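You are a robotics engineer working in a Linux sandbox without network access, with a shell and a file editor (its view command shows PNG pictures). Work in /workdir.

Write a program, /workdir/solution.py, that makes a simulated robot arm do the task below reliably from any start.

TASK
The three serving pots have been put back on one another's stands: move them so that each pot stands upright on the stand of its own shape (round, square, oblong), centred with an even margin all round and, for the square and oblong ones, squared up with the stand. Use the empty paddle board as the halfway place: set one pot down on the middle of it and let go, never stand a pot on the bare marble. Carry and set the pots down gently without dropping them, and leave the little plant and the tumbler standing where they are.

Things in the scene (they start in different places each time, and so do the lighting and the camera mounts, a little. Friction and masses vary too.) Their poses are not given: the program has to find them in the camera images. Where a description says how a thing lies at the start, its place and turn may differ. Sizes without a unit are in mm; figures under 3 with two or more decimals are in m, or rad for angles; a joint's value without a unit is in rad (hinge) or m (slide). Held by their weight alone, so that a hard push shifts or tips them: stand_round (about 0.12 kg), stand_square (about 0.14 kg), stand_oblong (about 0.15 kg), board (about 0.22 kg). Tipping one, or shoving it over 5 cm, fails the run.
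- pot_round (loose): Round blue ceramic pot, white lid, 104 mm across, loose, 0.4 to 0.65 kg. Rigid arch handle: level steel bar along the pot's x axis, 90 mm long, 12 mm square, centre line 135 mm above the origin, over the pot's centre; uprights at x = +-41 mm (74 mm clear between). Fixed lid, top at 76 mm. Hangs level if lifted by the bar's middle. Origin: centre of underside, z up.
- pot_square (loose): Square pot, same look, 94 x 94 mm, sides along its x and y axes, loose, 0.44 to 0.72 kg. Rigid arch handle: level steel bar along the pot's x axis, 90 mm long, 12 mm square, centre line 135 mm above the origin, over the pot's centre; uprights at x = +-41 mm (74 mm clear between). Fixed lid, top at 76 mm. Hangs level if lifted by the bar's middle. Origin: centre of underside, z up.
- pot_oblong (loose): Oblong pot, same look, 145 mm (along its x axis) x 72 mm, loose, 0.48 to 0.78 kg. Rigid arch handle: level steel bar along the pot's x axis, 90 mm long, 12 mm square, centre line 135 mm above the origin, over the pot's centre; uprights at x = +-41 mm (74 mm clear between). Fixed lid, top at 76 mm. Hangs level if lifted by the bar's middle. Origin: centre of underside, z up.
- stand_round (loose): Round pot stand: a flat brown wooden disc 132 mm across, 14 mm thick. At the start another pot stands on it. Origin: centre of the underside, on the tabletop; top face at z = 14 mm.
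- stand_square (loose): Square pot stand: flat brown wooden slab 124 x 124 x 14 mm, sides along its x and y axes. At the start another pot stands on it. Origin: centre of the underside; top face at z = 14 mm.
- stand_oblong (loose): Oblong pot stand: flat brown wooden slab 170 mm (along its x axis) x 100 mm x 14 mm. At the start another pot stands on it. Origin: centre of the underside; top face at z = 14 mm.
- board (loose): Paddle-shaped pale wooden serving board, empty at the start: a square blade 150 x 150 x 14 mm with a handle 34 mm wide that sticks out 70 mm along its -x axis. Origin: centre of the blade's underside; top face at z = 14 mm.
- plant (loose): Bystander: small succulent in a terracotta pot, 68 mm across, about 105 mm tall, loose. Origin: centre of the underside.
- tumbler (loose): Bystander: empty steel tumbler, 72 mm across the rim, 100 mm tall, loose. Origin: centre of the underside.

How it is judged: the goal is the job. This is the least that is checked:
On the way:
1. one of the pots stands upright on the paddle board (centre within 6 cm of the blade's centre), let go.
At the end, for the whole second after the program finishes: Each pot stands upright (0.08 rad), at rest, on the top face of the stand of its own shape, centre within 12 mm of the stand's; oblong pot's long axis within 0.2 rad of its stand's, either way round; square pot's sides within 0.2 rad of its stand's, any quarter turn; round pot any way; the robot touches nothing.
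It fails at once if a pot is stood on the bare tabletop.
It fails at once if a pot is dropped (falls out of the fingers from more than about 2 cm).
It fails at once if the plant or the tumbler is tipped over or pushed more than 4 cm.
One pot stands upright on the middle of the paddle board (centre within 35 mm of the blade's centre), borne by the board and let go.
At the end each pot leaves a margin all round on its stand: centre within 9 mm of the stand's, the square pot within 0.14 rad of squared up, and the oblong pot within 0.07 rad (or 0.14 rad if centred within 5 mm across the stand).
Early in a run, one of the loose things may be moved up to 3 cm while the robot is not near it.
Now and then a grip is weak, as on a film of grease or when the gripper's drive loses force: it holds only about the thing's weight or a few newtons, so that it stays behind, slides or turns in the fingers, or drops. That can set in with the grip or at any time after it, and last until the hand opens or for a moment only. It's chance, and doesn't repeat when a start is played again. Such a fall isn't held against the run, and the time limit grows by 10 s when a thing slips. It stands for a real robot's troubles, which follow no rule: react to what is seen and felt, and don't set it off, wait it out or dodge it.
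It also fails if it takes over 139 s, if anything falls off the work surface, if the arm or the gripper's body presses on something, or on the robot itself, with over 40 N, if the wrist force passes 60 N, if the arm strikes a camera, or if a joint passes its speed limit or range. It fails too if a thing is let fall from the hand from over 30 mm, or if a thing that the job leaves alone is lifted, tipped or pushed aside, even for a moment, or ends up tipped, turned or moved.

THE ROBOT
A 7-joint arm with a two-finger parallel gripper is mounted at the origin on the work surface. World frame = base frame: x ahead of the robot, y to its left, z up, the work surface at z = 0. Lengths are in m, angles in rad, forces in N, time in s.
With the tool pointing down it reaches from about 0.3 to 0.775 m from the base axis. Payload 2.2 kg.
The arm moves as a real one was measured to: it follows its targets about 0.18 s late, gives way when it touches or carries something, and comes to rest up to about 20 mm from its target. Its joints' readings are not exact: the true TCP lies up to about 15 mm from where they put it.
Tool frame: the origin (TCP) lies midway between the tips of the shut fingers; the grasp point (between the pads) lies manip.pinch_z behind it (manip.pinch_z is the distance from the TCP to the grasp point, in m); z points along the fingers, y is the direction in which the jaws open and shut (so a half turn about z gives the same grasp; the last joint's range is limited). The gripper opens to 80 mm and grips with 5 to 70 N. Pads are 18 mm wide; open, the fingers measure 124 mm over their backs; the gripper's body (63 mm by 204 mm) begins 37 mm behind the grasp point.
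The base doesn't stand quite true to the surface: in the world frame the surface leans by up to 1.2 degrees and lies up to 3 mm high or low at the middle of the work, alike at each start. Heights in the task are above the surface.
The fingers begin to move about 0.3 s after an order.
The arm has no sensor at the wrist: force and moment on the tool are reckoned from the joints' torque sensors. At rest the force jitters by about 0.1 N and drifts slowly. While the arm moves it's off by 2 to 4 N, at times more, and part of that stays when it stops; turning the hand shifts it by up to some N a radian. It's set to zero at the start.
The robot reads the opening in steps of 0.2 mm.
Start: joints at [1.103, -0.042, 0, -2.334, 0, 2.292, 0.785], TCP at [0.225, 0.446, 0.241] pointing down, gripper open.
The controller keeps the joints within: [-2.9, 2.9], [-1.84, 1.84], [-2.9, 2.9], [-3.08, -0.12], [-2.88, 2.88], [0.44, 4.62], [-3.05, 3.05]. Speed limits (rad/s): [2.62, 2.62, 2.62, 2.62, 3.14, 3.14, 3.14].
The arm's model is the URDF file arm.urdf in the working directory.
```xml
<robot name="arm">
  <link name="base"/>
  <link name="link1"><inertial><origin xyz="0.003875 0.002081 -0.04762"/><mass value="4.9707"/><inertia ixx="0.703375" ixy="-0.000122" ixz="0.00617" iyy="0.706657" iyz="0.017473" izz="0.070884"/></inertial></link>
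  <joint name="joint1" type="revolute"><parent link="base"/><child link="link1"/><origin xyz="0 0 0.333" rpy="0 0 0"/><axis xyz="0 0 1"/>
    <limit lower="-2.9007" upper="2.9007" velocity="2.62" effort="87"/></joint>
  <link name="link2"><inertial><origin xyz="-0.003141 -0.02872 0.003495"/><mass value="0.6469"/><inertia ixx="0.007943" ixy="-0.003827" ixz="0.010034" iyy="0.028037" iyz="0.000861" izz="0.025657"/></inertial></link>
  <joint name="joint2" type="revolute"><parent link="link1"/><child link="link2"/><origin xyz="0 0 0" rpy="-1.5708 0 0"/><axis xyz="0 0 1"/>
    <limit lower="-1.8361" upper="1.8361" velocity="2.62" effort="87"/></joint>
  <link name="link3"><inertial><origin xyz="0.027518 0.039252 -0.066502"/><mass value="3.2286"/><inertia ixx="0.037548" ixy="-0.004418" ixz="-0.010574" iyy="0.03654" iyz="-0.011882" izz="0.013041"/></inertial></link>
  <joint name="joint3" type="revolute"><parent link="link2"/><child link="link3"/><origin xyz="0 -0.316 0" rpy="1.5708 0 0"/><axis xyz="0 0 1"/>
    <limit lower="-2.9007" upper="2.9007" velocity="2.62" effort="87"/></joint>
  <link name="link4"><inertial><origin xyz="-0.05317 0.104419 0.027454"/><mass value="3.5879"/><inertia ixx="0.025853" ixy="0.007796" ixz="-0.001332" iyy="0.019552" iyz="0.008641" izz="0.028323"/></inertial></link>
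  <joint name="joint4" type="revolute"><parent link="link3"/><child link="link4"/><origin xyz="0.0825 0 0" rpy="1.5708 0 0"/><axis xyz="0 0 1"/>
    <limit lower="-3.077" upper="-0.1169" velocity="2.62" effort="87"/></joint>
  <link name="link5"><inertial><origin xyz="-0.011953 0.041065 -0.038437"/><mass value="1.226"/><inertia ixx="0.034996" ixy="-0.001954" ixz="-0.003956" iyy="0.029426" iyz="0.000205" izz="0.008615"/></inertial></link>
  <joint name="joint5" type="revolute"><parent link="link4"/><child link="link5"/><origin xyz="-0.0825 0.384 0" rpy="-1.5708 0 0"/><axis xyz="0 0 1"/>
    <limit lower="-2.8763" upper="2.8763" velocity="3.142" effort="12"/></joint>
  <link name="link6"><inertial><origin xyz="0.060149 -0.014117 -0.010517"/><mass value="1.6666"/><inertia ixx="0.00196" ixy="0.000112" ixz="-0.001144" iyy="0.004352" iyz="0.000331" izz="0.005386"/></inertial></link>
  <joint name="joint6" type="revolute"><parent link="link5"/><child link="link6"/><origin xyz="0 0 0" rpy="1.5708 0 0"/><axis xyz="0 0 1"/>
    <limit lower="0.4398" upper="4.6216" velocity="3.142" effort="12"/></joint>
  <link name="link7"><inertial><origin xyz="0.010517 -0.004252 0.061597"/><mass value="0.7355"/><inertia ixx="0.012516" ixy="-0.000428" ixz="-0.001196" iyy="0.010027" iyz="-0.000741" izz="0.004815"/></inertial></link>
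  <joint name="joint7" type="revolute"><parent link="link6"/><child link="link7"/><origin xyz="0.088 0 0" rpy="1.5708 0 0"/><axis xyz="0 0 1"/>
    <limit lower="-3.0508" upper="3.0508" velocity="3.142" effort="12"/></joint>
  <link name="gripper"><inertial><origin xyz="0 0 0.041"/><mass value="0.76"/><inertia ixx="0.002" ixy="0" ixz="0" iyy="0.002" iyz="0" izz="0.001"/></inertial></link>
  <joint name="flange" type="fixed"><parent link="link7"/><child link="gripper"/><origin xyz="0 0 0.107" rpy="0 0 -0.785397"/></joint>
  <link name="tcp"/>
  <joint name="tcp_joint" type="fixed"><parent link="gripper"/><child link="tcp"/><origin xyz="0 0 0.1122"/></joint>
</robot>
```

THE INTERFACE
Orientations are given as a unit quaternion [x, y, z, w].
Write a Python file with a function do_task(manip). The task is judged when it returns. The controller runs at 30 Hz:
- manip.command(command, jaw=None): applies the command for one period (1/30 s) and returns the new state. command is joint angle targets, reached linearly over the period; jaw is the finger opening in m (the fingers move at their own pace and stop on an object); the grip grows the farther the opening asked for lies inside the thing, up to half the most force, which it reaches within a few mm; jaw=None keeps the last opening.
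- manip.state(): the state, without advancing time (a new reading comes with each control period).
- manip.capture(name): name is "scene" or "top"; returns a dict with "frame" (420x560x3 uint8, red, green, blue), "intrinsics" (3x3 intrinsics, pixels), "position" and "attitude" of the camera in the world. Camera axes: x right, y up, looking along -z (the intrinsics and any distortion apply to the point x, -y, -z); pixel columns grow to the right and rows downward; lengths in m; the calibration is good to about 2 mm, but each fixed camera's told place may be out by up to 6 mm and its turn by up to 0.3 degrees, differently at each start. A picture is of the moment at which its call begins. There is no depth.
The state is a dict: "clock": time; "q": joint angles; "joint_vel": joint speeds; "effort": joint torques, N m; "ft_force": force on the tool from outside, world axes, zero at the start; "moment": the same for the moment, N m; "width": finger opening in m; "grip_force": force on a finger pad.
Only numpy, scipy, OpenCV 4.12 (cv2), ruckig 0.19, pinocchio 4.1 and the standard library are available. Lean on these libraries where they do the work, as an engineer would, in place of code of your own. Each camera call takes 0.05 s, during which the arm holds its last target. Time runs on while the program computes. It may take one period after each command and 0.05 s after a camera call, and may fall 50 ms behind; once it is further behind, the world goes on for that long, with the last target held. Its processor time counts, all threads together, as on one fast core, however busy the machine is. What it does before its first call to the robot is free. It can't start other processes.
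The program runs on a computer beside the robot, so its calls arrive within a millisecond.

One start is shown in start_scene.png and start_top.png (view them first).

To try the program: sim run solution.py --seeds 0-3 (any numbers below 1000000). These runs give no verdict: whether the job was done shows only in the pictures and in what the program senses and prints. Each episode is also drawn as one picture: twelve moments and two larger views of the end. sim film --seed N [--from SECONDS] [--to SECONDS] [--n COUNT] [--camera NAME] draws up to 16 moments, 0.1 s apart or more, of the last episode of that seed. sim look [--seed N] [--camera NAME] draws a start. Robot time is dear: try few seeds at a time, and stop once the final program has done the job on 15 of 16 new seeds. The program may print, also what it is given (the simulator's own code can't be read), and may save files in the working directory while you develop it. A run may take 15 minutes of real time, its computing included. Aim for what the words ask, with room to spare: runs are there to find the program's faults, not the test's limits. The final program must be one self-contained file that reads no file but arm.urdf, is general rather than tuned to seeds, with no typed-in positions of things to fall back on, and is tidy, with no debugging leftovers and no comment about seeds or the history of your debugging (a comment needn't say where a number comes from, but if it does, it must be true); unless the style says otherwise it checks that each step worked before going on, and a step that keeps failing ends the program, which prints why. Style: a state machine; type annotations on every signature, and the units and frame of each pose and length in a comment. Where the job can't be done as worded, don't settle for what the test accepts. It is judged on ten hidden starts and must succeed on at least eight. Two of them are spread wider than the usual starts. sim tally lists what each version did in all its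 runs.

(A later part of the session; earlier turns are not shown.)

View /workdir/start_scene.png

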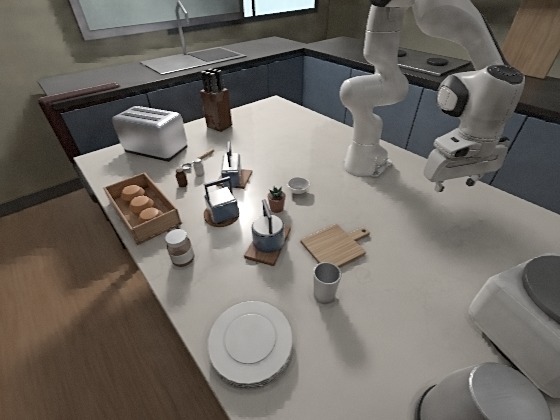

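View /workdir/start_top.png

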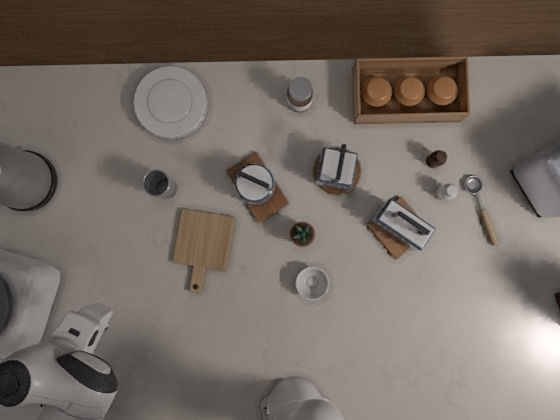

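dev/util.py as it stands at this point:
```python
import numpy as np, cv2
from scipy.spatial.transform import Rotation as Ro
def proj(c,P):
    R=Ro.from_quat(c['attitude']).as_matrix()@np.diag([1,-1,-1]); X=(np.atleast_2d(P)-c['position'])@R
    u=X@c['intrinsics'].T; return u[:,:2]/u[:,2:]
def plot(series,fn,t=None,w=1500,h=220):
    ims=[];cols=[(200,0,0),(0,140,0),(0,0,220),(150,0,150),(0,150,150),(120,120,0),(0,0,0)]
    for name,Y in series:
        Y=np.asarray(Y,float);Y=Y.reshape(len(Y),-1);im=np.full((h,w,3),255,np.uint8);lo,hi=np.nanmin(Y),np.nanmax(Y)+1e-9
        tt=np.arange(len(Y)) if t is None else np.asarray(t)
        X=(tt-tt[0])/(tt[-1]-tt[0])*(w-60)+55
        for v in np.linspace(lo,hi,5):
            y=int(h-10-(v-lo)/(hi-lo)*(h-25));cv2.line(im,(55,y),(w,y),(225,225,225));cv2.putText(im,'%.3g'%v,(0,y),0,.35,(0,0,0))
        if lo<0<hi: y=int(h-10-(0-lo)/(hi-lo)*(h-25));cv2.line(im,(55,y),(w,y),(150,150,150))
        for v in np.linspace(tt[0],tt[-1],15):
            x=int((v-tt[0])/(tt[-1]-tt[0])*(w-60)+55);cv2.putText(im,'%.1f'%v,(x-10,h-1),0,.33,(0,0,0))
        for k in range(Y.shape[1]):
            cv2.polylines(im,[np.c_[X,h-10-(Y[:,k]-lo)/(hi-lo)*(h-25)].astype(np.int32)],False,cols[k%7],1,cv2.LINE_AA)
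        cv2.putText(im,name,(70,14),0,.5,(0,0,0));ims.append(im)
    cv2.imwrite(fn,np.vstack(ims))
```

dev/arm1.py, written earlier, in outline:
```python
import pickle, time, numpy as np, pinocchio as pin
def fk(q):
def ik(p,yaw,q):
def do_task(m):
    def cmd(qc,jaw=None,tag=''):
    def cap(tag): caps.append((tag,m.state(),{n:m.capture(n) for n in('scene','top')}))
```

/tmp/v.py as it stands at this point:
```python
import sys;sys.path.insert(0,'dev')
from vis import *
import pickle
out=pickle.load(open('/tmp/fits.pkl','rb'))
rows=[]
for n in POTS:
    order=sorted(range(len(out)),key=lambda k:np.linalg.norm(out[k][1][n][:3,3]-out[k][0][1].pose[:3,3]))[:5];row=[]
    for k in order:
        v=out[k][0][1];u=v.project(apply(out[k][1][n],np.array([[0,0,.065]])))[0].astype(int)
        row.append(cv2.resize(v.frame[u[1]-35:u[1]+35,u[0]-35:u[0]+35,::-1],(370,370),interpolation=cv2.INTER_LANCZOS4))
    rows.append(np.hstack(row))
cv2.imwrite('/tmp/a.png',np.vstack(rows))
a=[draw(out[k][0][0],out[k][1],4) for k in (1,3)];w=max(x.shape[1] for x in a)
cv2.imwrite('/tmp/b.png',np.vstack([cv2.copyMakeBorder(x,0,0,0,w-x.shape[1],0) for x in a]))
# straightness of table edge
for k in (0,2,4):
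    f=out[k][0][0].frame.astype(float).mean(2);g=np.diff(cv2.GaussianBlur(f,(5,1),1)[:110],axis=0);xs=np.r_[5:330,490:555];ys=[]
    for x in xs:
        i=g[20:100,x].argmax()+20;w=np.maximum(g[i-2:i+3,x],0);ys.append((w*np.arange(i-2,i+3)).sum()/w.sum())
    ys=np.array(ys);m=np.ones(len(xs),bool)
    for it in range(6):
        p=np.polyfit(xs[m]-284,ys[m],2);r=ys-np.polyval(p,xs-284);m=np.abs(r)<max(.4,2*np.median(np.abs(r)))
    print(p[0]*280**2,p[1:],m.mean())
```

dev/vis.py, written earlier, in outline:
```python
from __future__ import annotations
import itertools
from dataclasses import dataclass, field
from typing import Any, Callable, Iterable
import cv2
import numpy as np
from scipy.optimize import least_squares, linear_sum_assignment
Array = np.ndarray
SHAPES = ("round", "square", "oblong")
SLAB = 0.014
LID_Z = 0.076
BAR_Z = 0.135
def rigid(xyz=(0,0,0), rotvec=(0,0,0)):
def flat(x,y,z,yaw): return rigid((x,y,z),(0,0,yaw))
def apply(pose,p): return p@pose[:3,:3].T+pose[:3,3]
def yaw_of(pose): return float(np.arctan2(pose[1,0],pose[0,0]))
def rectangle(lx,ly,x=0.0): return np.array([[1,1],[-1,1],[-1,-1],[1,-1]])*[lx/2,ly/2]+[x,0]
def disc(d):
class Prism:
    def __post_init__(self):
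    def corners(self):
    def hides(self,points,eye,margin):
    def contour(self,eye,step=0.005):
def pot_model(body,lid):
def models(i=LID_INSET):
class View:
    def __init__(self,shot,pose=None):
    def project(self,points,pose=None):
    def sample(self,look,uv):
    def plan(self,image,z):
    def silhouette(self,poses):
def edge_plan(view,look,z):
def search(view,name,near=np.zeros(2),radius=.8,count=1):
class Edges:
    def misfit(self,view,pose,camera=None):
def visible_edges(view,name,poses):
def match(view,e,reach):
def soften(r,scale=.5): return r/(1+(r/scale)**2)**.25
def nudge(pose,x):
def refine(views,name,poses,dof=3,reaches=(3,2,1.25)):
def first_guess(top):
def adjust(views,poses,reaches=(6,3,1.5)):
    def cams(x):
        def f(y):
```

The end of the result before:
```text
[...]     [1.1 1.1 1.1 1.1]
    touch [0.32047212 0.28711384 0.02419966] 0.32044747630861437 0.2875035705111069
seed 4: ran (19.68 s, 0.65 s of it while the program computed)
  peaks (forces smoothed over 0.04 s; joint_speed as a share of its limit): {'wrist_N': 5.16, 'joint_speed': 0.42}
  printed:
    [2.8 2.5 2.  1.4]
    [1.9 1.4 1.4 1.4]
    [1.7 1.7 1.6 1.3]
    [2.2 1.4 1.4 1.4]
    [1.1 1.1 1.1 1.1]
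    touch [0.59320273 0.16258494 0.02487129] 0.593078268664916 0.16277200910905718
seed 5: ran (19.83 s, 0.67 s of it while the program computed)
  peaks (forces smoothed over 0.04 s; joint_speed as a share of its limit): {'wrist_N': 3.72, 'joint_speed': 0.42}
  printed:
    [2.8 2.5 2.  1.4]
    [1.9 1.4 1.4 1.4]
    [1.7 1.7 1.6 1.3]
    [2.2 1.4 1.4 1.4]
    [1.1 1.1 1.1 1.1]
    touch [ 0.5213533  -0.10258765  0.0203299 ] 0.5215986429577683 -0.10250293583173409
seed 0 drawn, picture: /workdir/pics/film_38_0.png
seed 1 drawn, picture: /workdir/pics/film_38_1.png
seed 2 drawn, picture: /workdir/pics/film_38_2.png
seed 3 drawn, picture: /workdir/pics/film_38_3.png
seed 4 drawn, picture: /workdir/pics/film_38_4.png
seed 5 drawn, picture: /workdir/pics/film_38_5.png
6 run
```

```bash
cd /workdir; cat > /tmp/v.py <<'E'
import sys;sys.path.insert(0,'dev')
from util import *;from arm1 import fk
import pickle,glob
rows=[];rows2=[]
for f in sorted(glob.glob('data/arm2_*')):
    log,caps,shots=pickle.load(open(f,'rb'))
    for n,r,R,off in (('scene',14,rows,-.009),('top',36,rows2,-.30)):
        row=[]
        for tag,s,c in caps:
            T=fk(s['q']);u=proj(c[n],T.translation+T.rotation[:,2]*off)[0];x,y=int(u[0])-r,int(u[1])-r
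            im=cv2.copyMakeBorder(c[n]['frame'],100,100,100,100,0)[y+100:y+100+2*r,x+100:x+100+2*r,::-1];k=252/(2*r)
            im=cv2.resize(im,(252,252),interpolation=cv2.INTER_CUBIC)
            cv2.circle(im,(int((u[0]-x+.5)*k),int((u[1]-y+.5)*k)),2,(0,0,255),-1);row.append(im)
        R.append(np.hstack(row))
cv2.imwrite('/tmp/a.png',np.vstack(rows));cv2.imwrite('/tmp/b.png',np.vstack(rows2))
t=[l[4]['clock'] for l in log]
P=np.array([fk(l[4]['q']).translation for l in log]);C=np.array([fk(l[1]).translation for l in log])
plot([('pos err',1e3*(P-C)),('dq',[l[4]['q']-l[1] for l in log]),('cmd-q',[l[2]-l[4]['q'] for l in log]),('qv',[l[4]['joint_vel'] for l in log]),('f',[l[4]['ft_force'] for l in log])],'/tmp/c.png',t,h=190)
E
python3 /tmp/v.py
```

View /tmp/a.png

View /tmp/b.png

View /tmp/c.png

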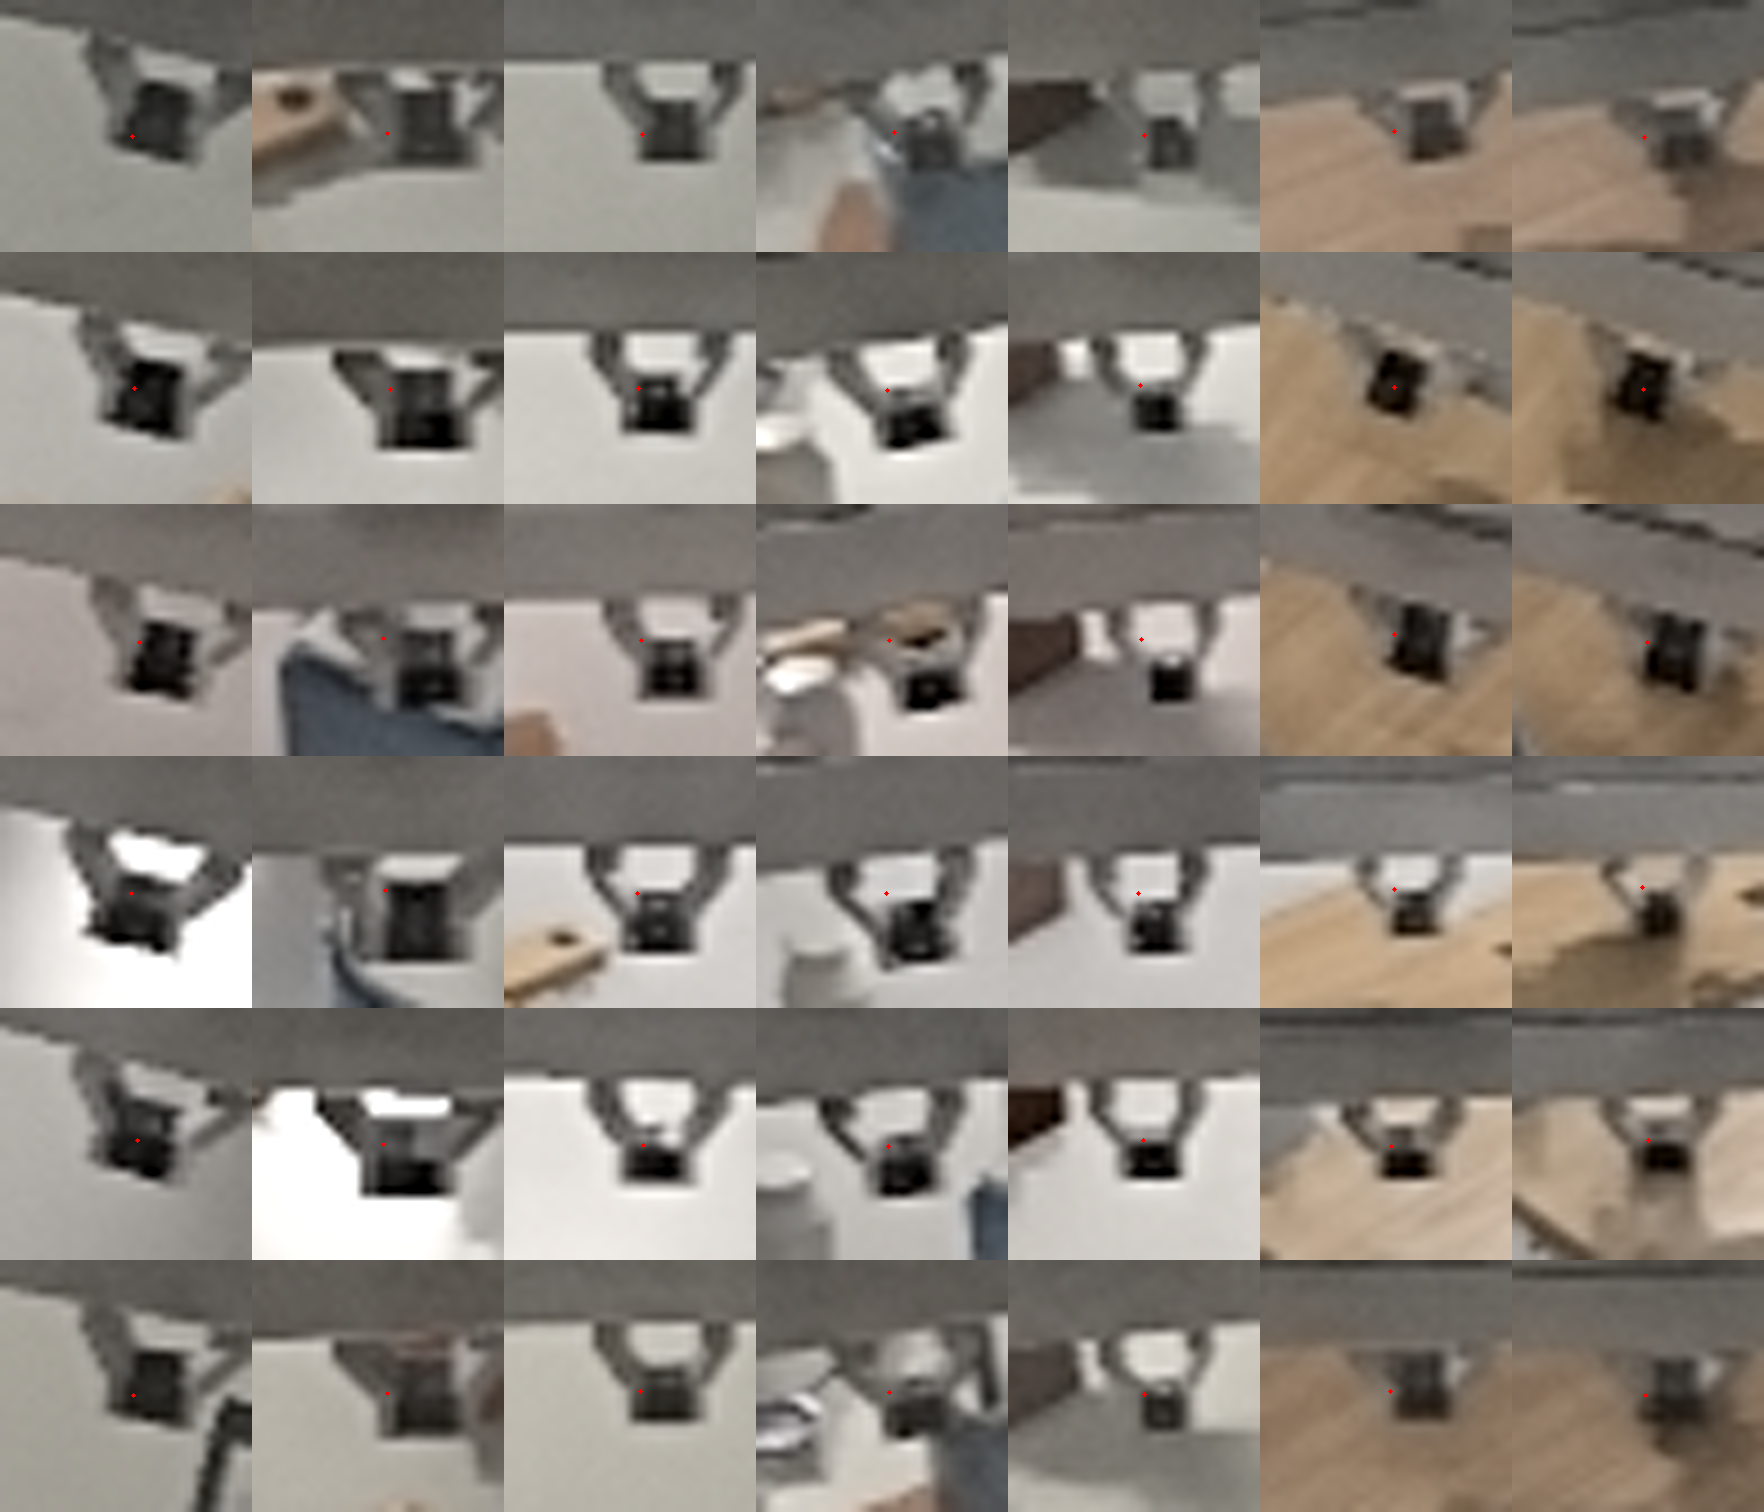

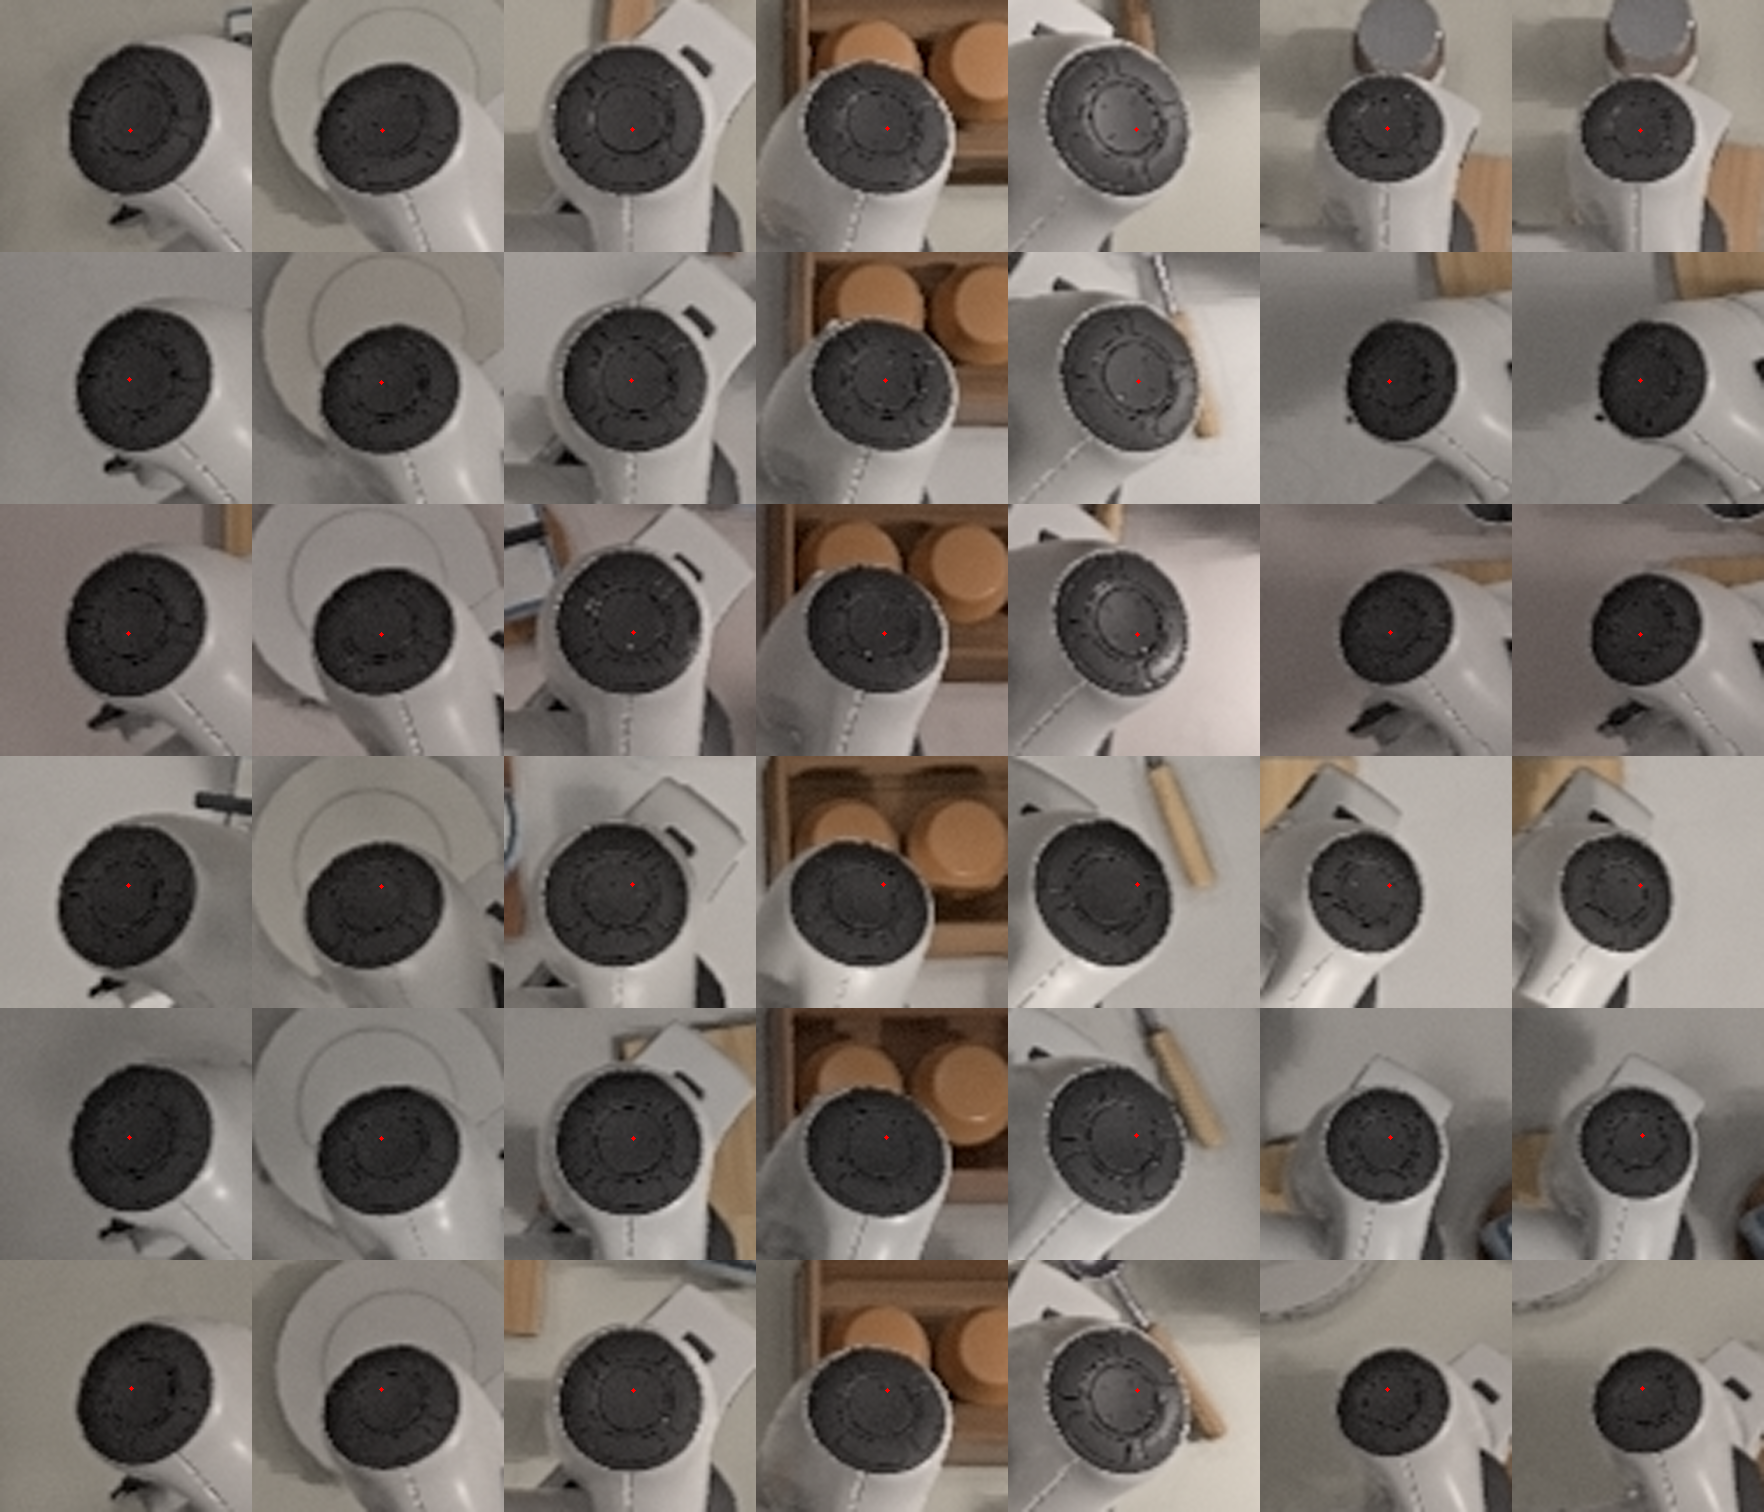

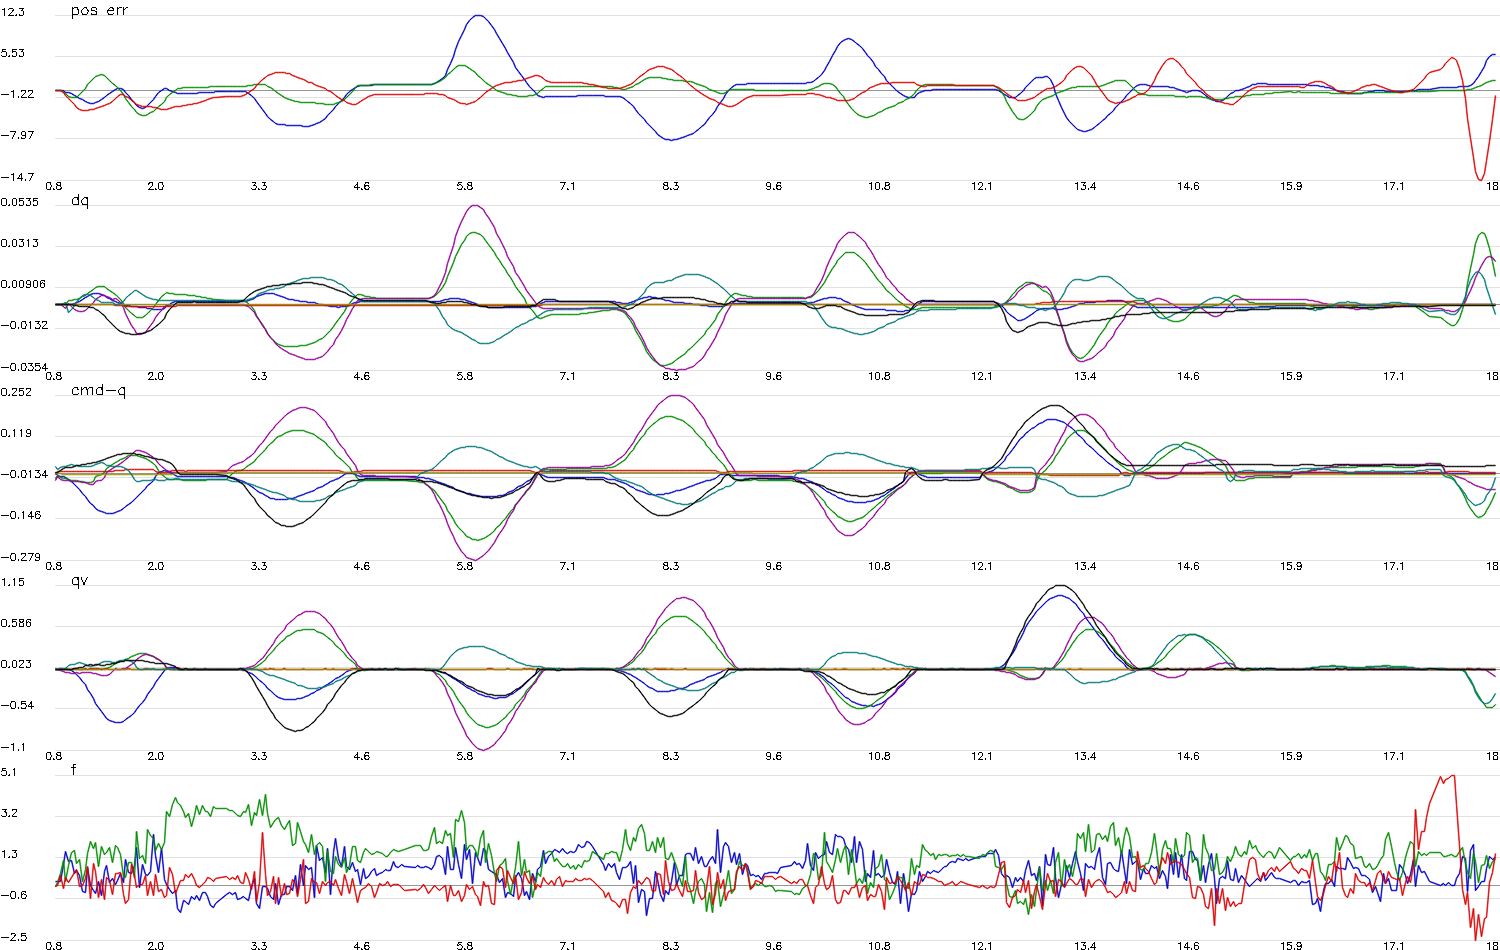

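```bash
cd /workdir; cat >> dev/vis.py <<'E'

def sight(view,part,pose,reach,zmax=1):
    P,T=part.contour(apply(np.linalg.inv(pose),view.pose[:3,3]),.002); k=P[:,2]<zmax; P,T=P[k],T[k]
    uv=view.project(apply(pose,P)); d=view.project(apply(pose,P+1e-3*T))-uv
    n=np.c_[-d[:,1],d[:,0]]/np.linalg.norm(d,axis=1)[:,None]
    a=np.arange(-reach,reach+.1,.5); S=np.stack(np.meshgrid(a,a),-1).reshape(-1,1,2)
    fall=view.sample('dark',uv+S-n)-view.sample('dark',uv+S+n)
    sc=np.clip(fall,0,.4).mean(1); i=sc.argmax()
    return match(view,Edges(P,n,uv+S[i],np.array(['dark']*len(P)),len(P)),1.5),sc[i]
E
cat > /tmp/k.py <<'E'
import os;os.environ['OMP_NUM_THREADS']='1';os.environ['OPENBLAS_NUM_THREADS']='1'
import sys;sys.path.insert(0,'dev')
from vis import *
import pickle,glob,pinocchio as pin
from arm1 import M,D,F
np.set_printoptions(precision=2,suppress=True,linewidth=180)
FLIP=np.diag([1,-1,-1,1.]);L6=M.getFrameId('link6')
def frames(q):
    pin.framesForwardKinematics(M,D,q);return D.oMf[F].homogeneous@FLIP,D.oMf[L6].homogeneous
def cap_mount(c): return rigid((c[0],c[1],c[2]),(-np.pi/2,0,0))@rigid((0,0,0),(0,c[3],0))
TIP=Prism(rectangle(.018,.018),0,.018,'dark')
runs=[]
for f in sorted(glob.glob('data/arm2_*')):
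    log,caps,shots=pickle.load(open(f,'rb'))
    views=[View(shots['top']),View(shots['scene'])];poses,_=first_guess(views[0])
    for n in poses: refine(views[:1],n,poses)
    x,E=adjust(views,poses)
    runs.append((views,poses,E,[(tag,s['q'],View(c['top']),View(c['scene'])) for tag,s,c in caps]))
sig=np.r_[[.003]*3,[.0025]*3,[.003]*3,[.0025]*3]
g=np.r_[0,.0136,0, .088,.081,0,.15,0, 0,0, np.zeros(7)];G=len(g)
g0=g.copy();gs=np.r_[.001,.001,.001, .01,.02,.001,.3,.2, .3,.002,[.01]*7]
for SD in (0.003,0.003,1e-4):
  obs=[]
  for views,poses,E,caps in runs:
    o=[]
    for tag,q,vt,vs in caps:
        tool,l6=frames(q+g[10:17]);ec,sc=sight(vt,Prism(disc(.062*(1+g[7])),-.001,0,'dark'),l6@cap_mount(g[3:7]),12);ec.points=ec.points/(1+g[7])
        et,st=sight(vs,TIP,tool,6,.012);o.append((tag,q,ec,et,sc,st))
    obs.append(o)
  def scene(g,y,s,parts=False):
    views,poses,E,caps=runs[s];table=rigid((.5,0,g[0]),(g[1],g[2],0))@rigid((-.5,0,0));r=[y[:12]/sig,y[12:19]/SD,y[19:]/.1]
    W=[v.told@rigid(y[6*i:6*i+3],y[6*i+3:6*i+6]) for i,v in enumerate(views)];C=[np.linalg.inv(table)@w for w in W]
    for k,n in enumerate(poses):
        p=nudge(poses[n],y[19+3*k:22+3*k]);r+=[soften(e.misfit(v,p,c)) for v,e,c in zip(views,E[n],C)]
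    info=[]
    for tag,q,ec,et,sc,st in obs[s]:
        tool,l6=frames(q+g[10:17]+y[12:19])
        a=ec.misfit(views[0],l6@cap_mount(g[3:7])@np.diag([1+g[7],1+g[7],1,1]),W[0]);b=et.misfit(views[1],tool@rigid((0,0,g[9]))@np.diag([1,1+g[8],1,1]),W[1])
        r+=[soften(a),soften(b)]
        info.append(np.r_[sc,st,np.linalg.lstsq(ec.normals,a,rcond=None)[0],a.std(),np.linalg.lstsq(et.normals,b,rcond=None)[0],b.std(),1e3*(tool[:3,3]-frames(q)[0][:3,3])])
        if tag=='touch': h=(np.linalg.inv(table)@tool)[2,3]-SLAB;r.append([h/.0005]);info[-1][0]=h*1e3
    return np.array(info) if parts else np.concatenate(r)
  Y=np.zeros((len(runs),40))
  for it in range(8):
    H=np.diag(1/gs**2);b=-(g-g0)/gs**2;st=[]
    for s in range(len(runs)):
        z=np.r_[g,Y[s]];f=lambda z:scene(z[:G],z[G:],s);r=f(z);J=np.array([(f(z+1e-6*e)-r)/1e-6 for e in np.eye(len(z))]).T
        A=J.T@J;c=-J.T@r;Di=np.linalg.inv(A[G:,G:]);H=H+A[:G,:G]-A[:G,G:]@Di@A[G:,:G];b=b+c[:G]-A[:G,G:]@Di@c[G:];st.append((Di,A[G:,:G],c[G:]))
    dg=np.linalg.solve(H,b);g+=dg
    for s,(Di,B,c) in enumerate(st): Y[s]+=Di@(c-B@dg)
  print('SD',SD,'cost',sum((scene(g,Y[s],s)**2).sum() for s in range(len(runs))),'\ng',g*1e3,'\nsd',np.sqrt(np.diag(np.linalg.inv(H)))*1e3);print(Y[:,:19]*1e3)
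  if SD>1e-3: keep=[scene(g,Y[s],s,True) for s in range(len(runs))]
for k in keep[:4]: print(k)
E
python3 /tmp/k.py
```

```text
SD 0.003 cost 1499.4241360903077 
g [  1.33  13.54   0.01  86.19  74.47   0.46 166.73 114.92 274.47   0.67  -0.17   5.48   7.53  -5.96  22.34 -17.38   0.27] 
sd [ 0.47  0.65  0.75  1.19  0.97  0.6   6.04  1.96 66.53  0.46  1.58  1.68  1.73  2.31  3.48  4.64  9.71]
[[ 1.37  4.73  1.52 -0.77  0.99 -1.5  -1.94  5.39  0.3   0.2  -1.71  1.49 -1.08  0.15 -0.58 -1.09  0.76 -1.24  0.02]
 [-1.97  1.95  1.54  0.67 -0.9   0.02 -1.08 -0.25  0.16  0.29  1.15 -1.01  0.8   0.38  0.42  1.44 -0.34  0.58 -0.02]
 [-0.43  4.09  2.39 -2.11  1.21 -0.94 -3.08  0.29 -1.53  4.89 -1.38  0.79  0.91  0.64  0.18  0.86  1.01 -0.69 -0.1 ]
 [ 3.85 -2.38 -2.47  1.24  3.59 -0.35  1.1  -1.38 -4.66  2.42  0.39  0.82  0.64 -0.67  0.99 -0.78  0.52 -0.45  0.03]
 [ 1.16 -0.92 -2.6  -0.73 -0.04 -3.64  0.16  0.93  1.52 -1.33  2.56  1.45 -0.53  0.02  0.04 -0.22  0.3   0.12  0.  ]
 [ 1.68 -2.8  -3.7   0.04 -0.83 -3.77 -1.06  3.19  2.86 -0.06  0.07  2.95 -0.76 -0.03 -0.37 -0.75 -0.26  0.13  0.08]]
SD 0.003 cost 1626.9940601279961 
g [  1.17  13.57  -0.    85.48  74.97  -0.22 169.11 118.44 163.07  -0.12   0.02   5.87   5.15  -5.    19.13 -20.65  -5.52] 
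sd [ 0.46  0.62  0.75  1.11  0.92  0.5   5.56  1.79 20.91  0.44  1.54  1.63  1.54  2.2   3.05  4.29  9.34]
[[ 1.    4.73  1.3  -0.97  1.32 -1.31 -1.57  5.47  0.42  0.25 -1.9   1.59 -1.42  0.6   0.03 -0.56  0.54 -0.66 -0.18]
 [-1.04  1.26  1.92 -0.38 -1.86 -0.11 -0.45 -0.55  0.1  -0.03  1.16 -0.38  0.87 -0.31  0.    0.62 -0.47  0.48 -0.18]
 [ 0.28  3.57  2.87 -2.95  0.5  -0.84 -2.36  0.12 -1.8   4.69 -1.54  1.36  0.82  0.   -0.26 -0.1  -0.06 -0.62 -0.25]
 [ 3.71 -2.22 -2.33  1.32  3.75 -0.23  1.31 -1.33 -4.14  2.37  0.21  1.16  0.82 -0.46  0.93 -0.53  1.03 -0.19 -0.06]
 [ 1.12 -0.93 -2.5  -0.82  0.03 -3.26  0.5   1.17  1.77 -1.15  2.27  1.6  -0.52  0.25 -0.08  0.04  0.21  0.18  0.15]
 [ 1.18 -2.28 -3.79  0.76 -0.38 -3.77 -1.52  3.27  2.69 -0.19  0.11  2.73 -0.56  0.44 -0.16  0.07  0.48 -1.05  0.02]]
SD 0.0001 cost 1596.6113387865246 
g [  1.34  13.55  -0.33  85.67  74.83   0.26 169.96 118.5  206.36   0.38  -0.15   5.88   6.75  -5.12  20.75 -19.34  -5.21] 
sd [ 0.45  0.56  0.72  1.1   0.91  0.54  5.57  1.79 23.01  0.44  0.96  1.07  1.02  1.83  3.1   4.14  9.49]
[[ 0.42  4.95  0.85 -0.61  1.12 -2.77 -0.57  5.72 -0.65  0.22 -2.46  0.6  -0.01  0.02 -0.01 -0.01  0.   -0.   -0.  ]
 [-0.93  1.29  2.38 -0.29 -1.47  0.62 -1.49 -0.59  1.39  0.29  1.75 -0.13  0.   -0.01  0.    0.01 -0.    0.   -0.  ]
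 [ 0.24  3.94  2.82 -2.41  0.88 -0.43 -3.27  0.05 -1.14  4.87 -1.26  1.54  0.   -0.    0.    0.    0.   -0.   -0.  ]
 [ 3.97 -2.35 -2.47  1.38  4.22  0.93  0.02 -1.62 -3.79  2.54  0.76  1.72  0.01 -0.01  0.01  0.    0.   -0.   -0.  ]
 [ 0.93 -0.92 -2.57 -0.78 -0.15 -3.96  0.74  1.14  1.49 -1.27  2.3   1.24 -0.   -0.   -0.    0.    0.    0.    0.  ]
 [ 1.04 -2.35 -3.8   0.61 -0.78 -4.53 -0.64  3.51  2.14 -0.03 -0.23  2.13 -0.    0.   -0.   -0.   -0.   -0.    0.  ]]
[[ 0.4   0.39  0.03  0.07  0.25 -0.42  0.48  0.27 -8.71 -1.51 -7.37]
 [ 0.4   0.27 -0.04  0.04  0.16 -0.05  0.15  0.65 -8.76  2.61 -8.58]
 [ 0.39  0.31 -0.    0.11  0.34  0.19  0.15  0.41 -8.01  3.29 -6.91]
 [ 0.3   0.21  0.11 -0.02  0.31  0.05  0.04  0.34 -6.28  6.62 -8.47]
 [ 0.33  0.26  0.02  0.05  0.25 -0.09 -0.29  0.31 -4.23  7.75 -7.38]
 [ 0.37  0.3   0.   -0.05  0.15  0.01 -0.07  0.39 -9.25  3.94 -8.16]
 [ 0.    0.22 -0.04  0.04  0.19  0.09 -0.49  0.49 -9.44  3.82 -8.11]]
[[ 0.4   0.4   0.01  0.09  0.26 -0.65  0.16  0.15 -8.61 -0.14 -6.34]
 [ 0.4   0.34 -0.03 -0.01  0.18  0.43 -0.24  0.48 -8.41  4.15 -7.36]
 [ 0.4   0.34  0.02  0.05  0.37 -0.21  0.17  0.66 -7.12  4.2  -5.95]
 [ 0.32  0.31  0.14  0.    0.31 -0.08 -0.03  0.27 -5.19  7.74 -7.27]
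 [ 0.36  0.33 -0.05  0.06  0.3  -0.02 -0.24  0.43 -2.91  8.1  -6.35]
 [ 0.4   0.33  0.04  0.06  0.31 -0.13  0.27  0.18 -8.01 -3.9  -5.24]
 [ 0.06  0.33  0.06  0.04  0.28  0.07  0.02  0.27 -8.02 -4.14 -5.13]]
[[  0.4    0.4   -0.05   0.01   0.28  -0.81   0.05   0.3   -9.03  -0.59  -6.89]
 [  0.4    0.32   0.05  -0.03   0.16   0.1   -0.     0.33  -8.89   3.84  -7.98]
 [  0.4    0.33   0.01   0.14   0.4    0.88   0.02   1.14  -7.73   4.1   -6.46]
 [  0.33   0.31   0.16  -0.07   0.32  -0.33   0.01   0.46  -5.77   7.72  -7.88]
 [  0.37   0.33  -0.04   0.11   0.33  -0.36  -0.35   0.43  -3.47   8.35  -6.89]
 [  0.4    0.33  -0.02   0.08   0.2   -0.11   0.13   0.29  -9.98  -1.34  -7.08]
 [  0.04   0.33   0.03   0.1    0.22   0.03  -0.24   0.61 -10.04  -1.53  -7.02]]
[[ 0.4   0.4   0.07  0.05  0.25  0.95  0.59  0.69 -9.48 -0.03 -6.79]
 [ 0.4   0.31 -0.01  0.08  0.19  0.14 -0.22  0.34 -9.17  4.72 -7.82]
 [ 0.39  0.32 -0.08  0.06  0.38 -0.84 -0.17  0.69 -7.77  4.7  -6.39]
 [ 0.34  0.34  0.09 -0.15  0.25  0.35 -0.05  0.67 -5.57  8.61 -7.73]
 [ 0.38  0.34  0.07  0.02  0.35  0.1  -0.01  0.25 -3.08  8.95 -6.79]
 [ 0.4   0.33 -0.09  0.2   0.36 -0.33  0.05  0.42 -6.06  7.71 -5.65]
 [-0.04  0.32 -0.13  0.17  0.32  0.06 -0.36  0.25 -6.36  7.66 -5.51]]
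```

```bash
cd /workdir; cat > /tmp/h.py <<'E'
import sys;sys.path.insert(0,'dev')
from vis import *
import pickle
out=pickle.load(open('/tmp/fits.pkl','rb'))
ims=[]
for views,poses in out[:20]:
    v=views[0];l=np.log(cv2.GaussianBlur(cv2.cvtColor(v.frame,cv2.COLOR_RGB2GRAY).astype(np.float32),(0,0),.8)+10)
    g=np.hypot(cv2.Sobel(l,-1,1,0,scale=.125),cv2.Sobel(l,-1,0,1,scale=.125))
    m=((g>.03)|(np.abs(v.maps['wood'])>.25)).astype(np.uint8)
    m=cv2.morphologyEx(m,cv2.MORPH_CLOSE,np.ones((7,7),np.uint8))
    P=v.plan(v.frame[...,::-1].copy(),0);M=v.plan(m,0)>0;P[M]=P[M]*[.6,.6,1]+[0,0,40]
    ims.append(P[::-1,::-1][:,35:-35])
cv2.imwrite('/tmp/a.png',np.vstack([np.hstack(ims[i*5:i*5+5]) for i in range(4)]))
E
python3 /tmp/h.py
```

View /tmp/a.png

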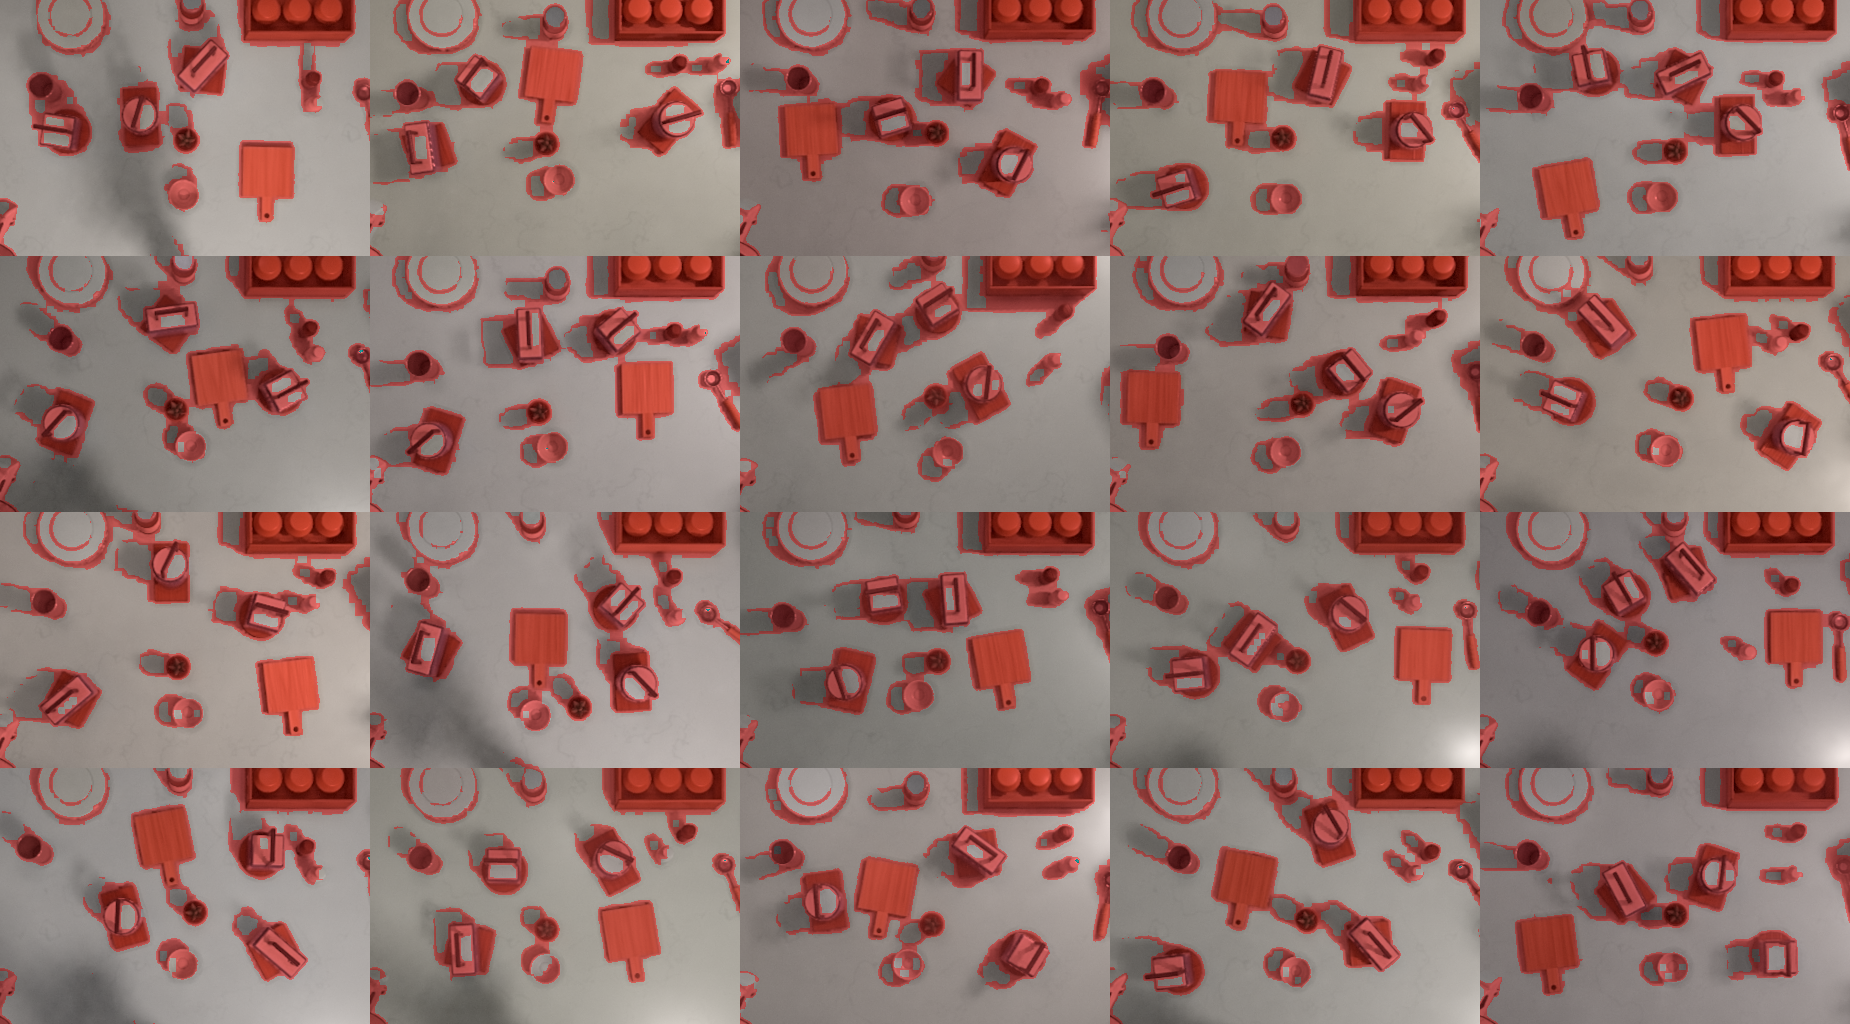

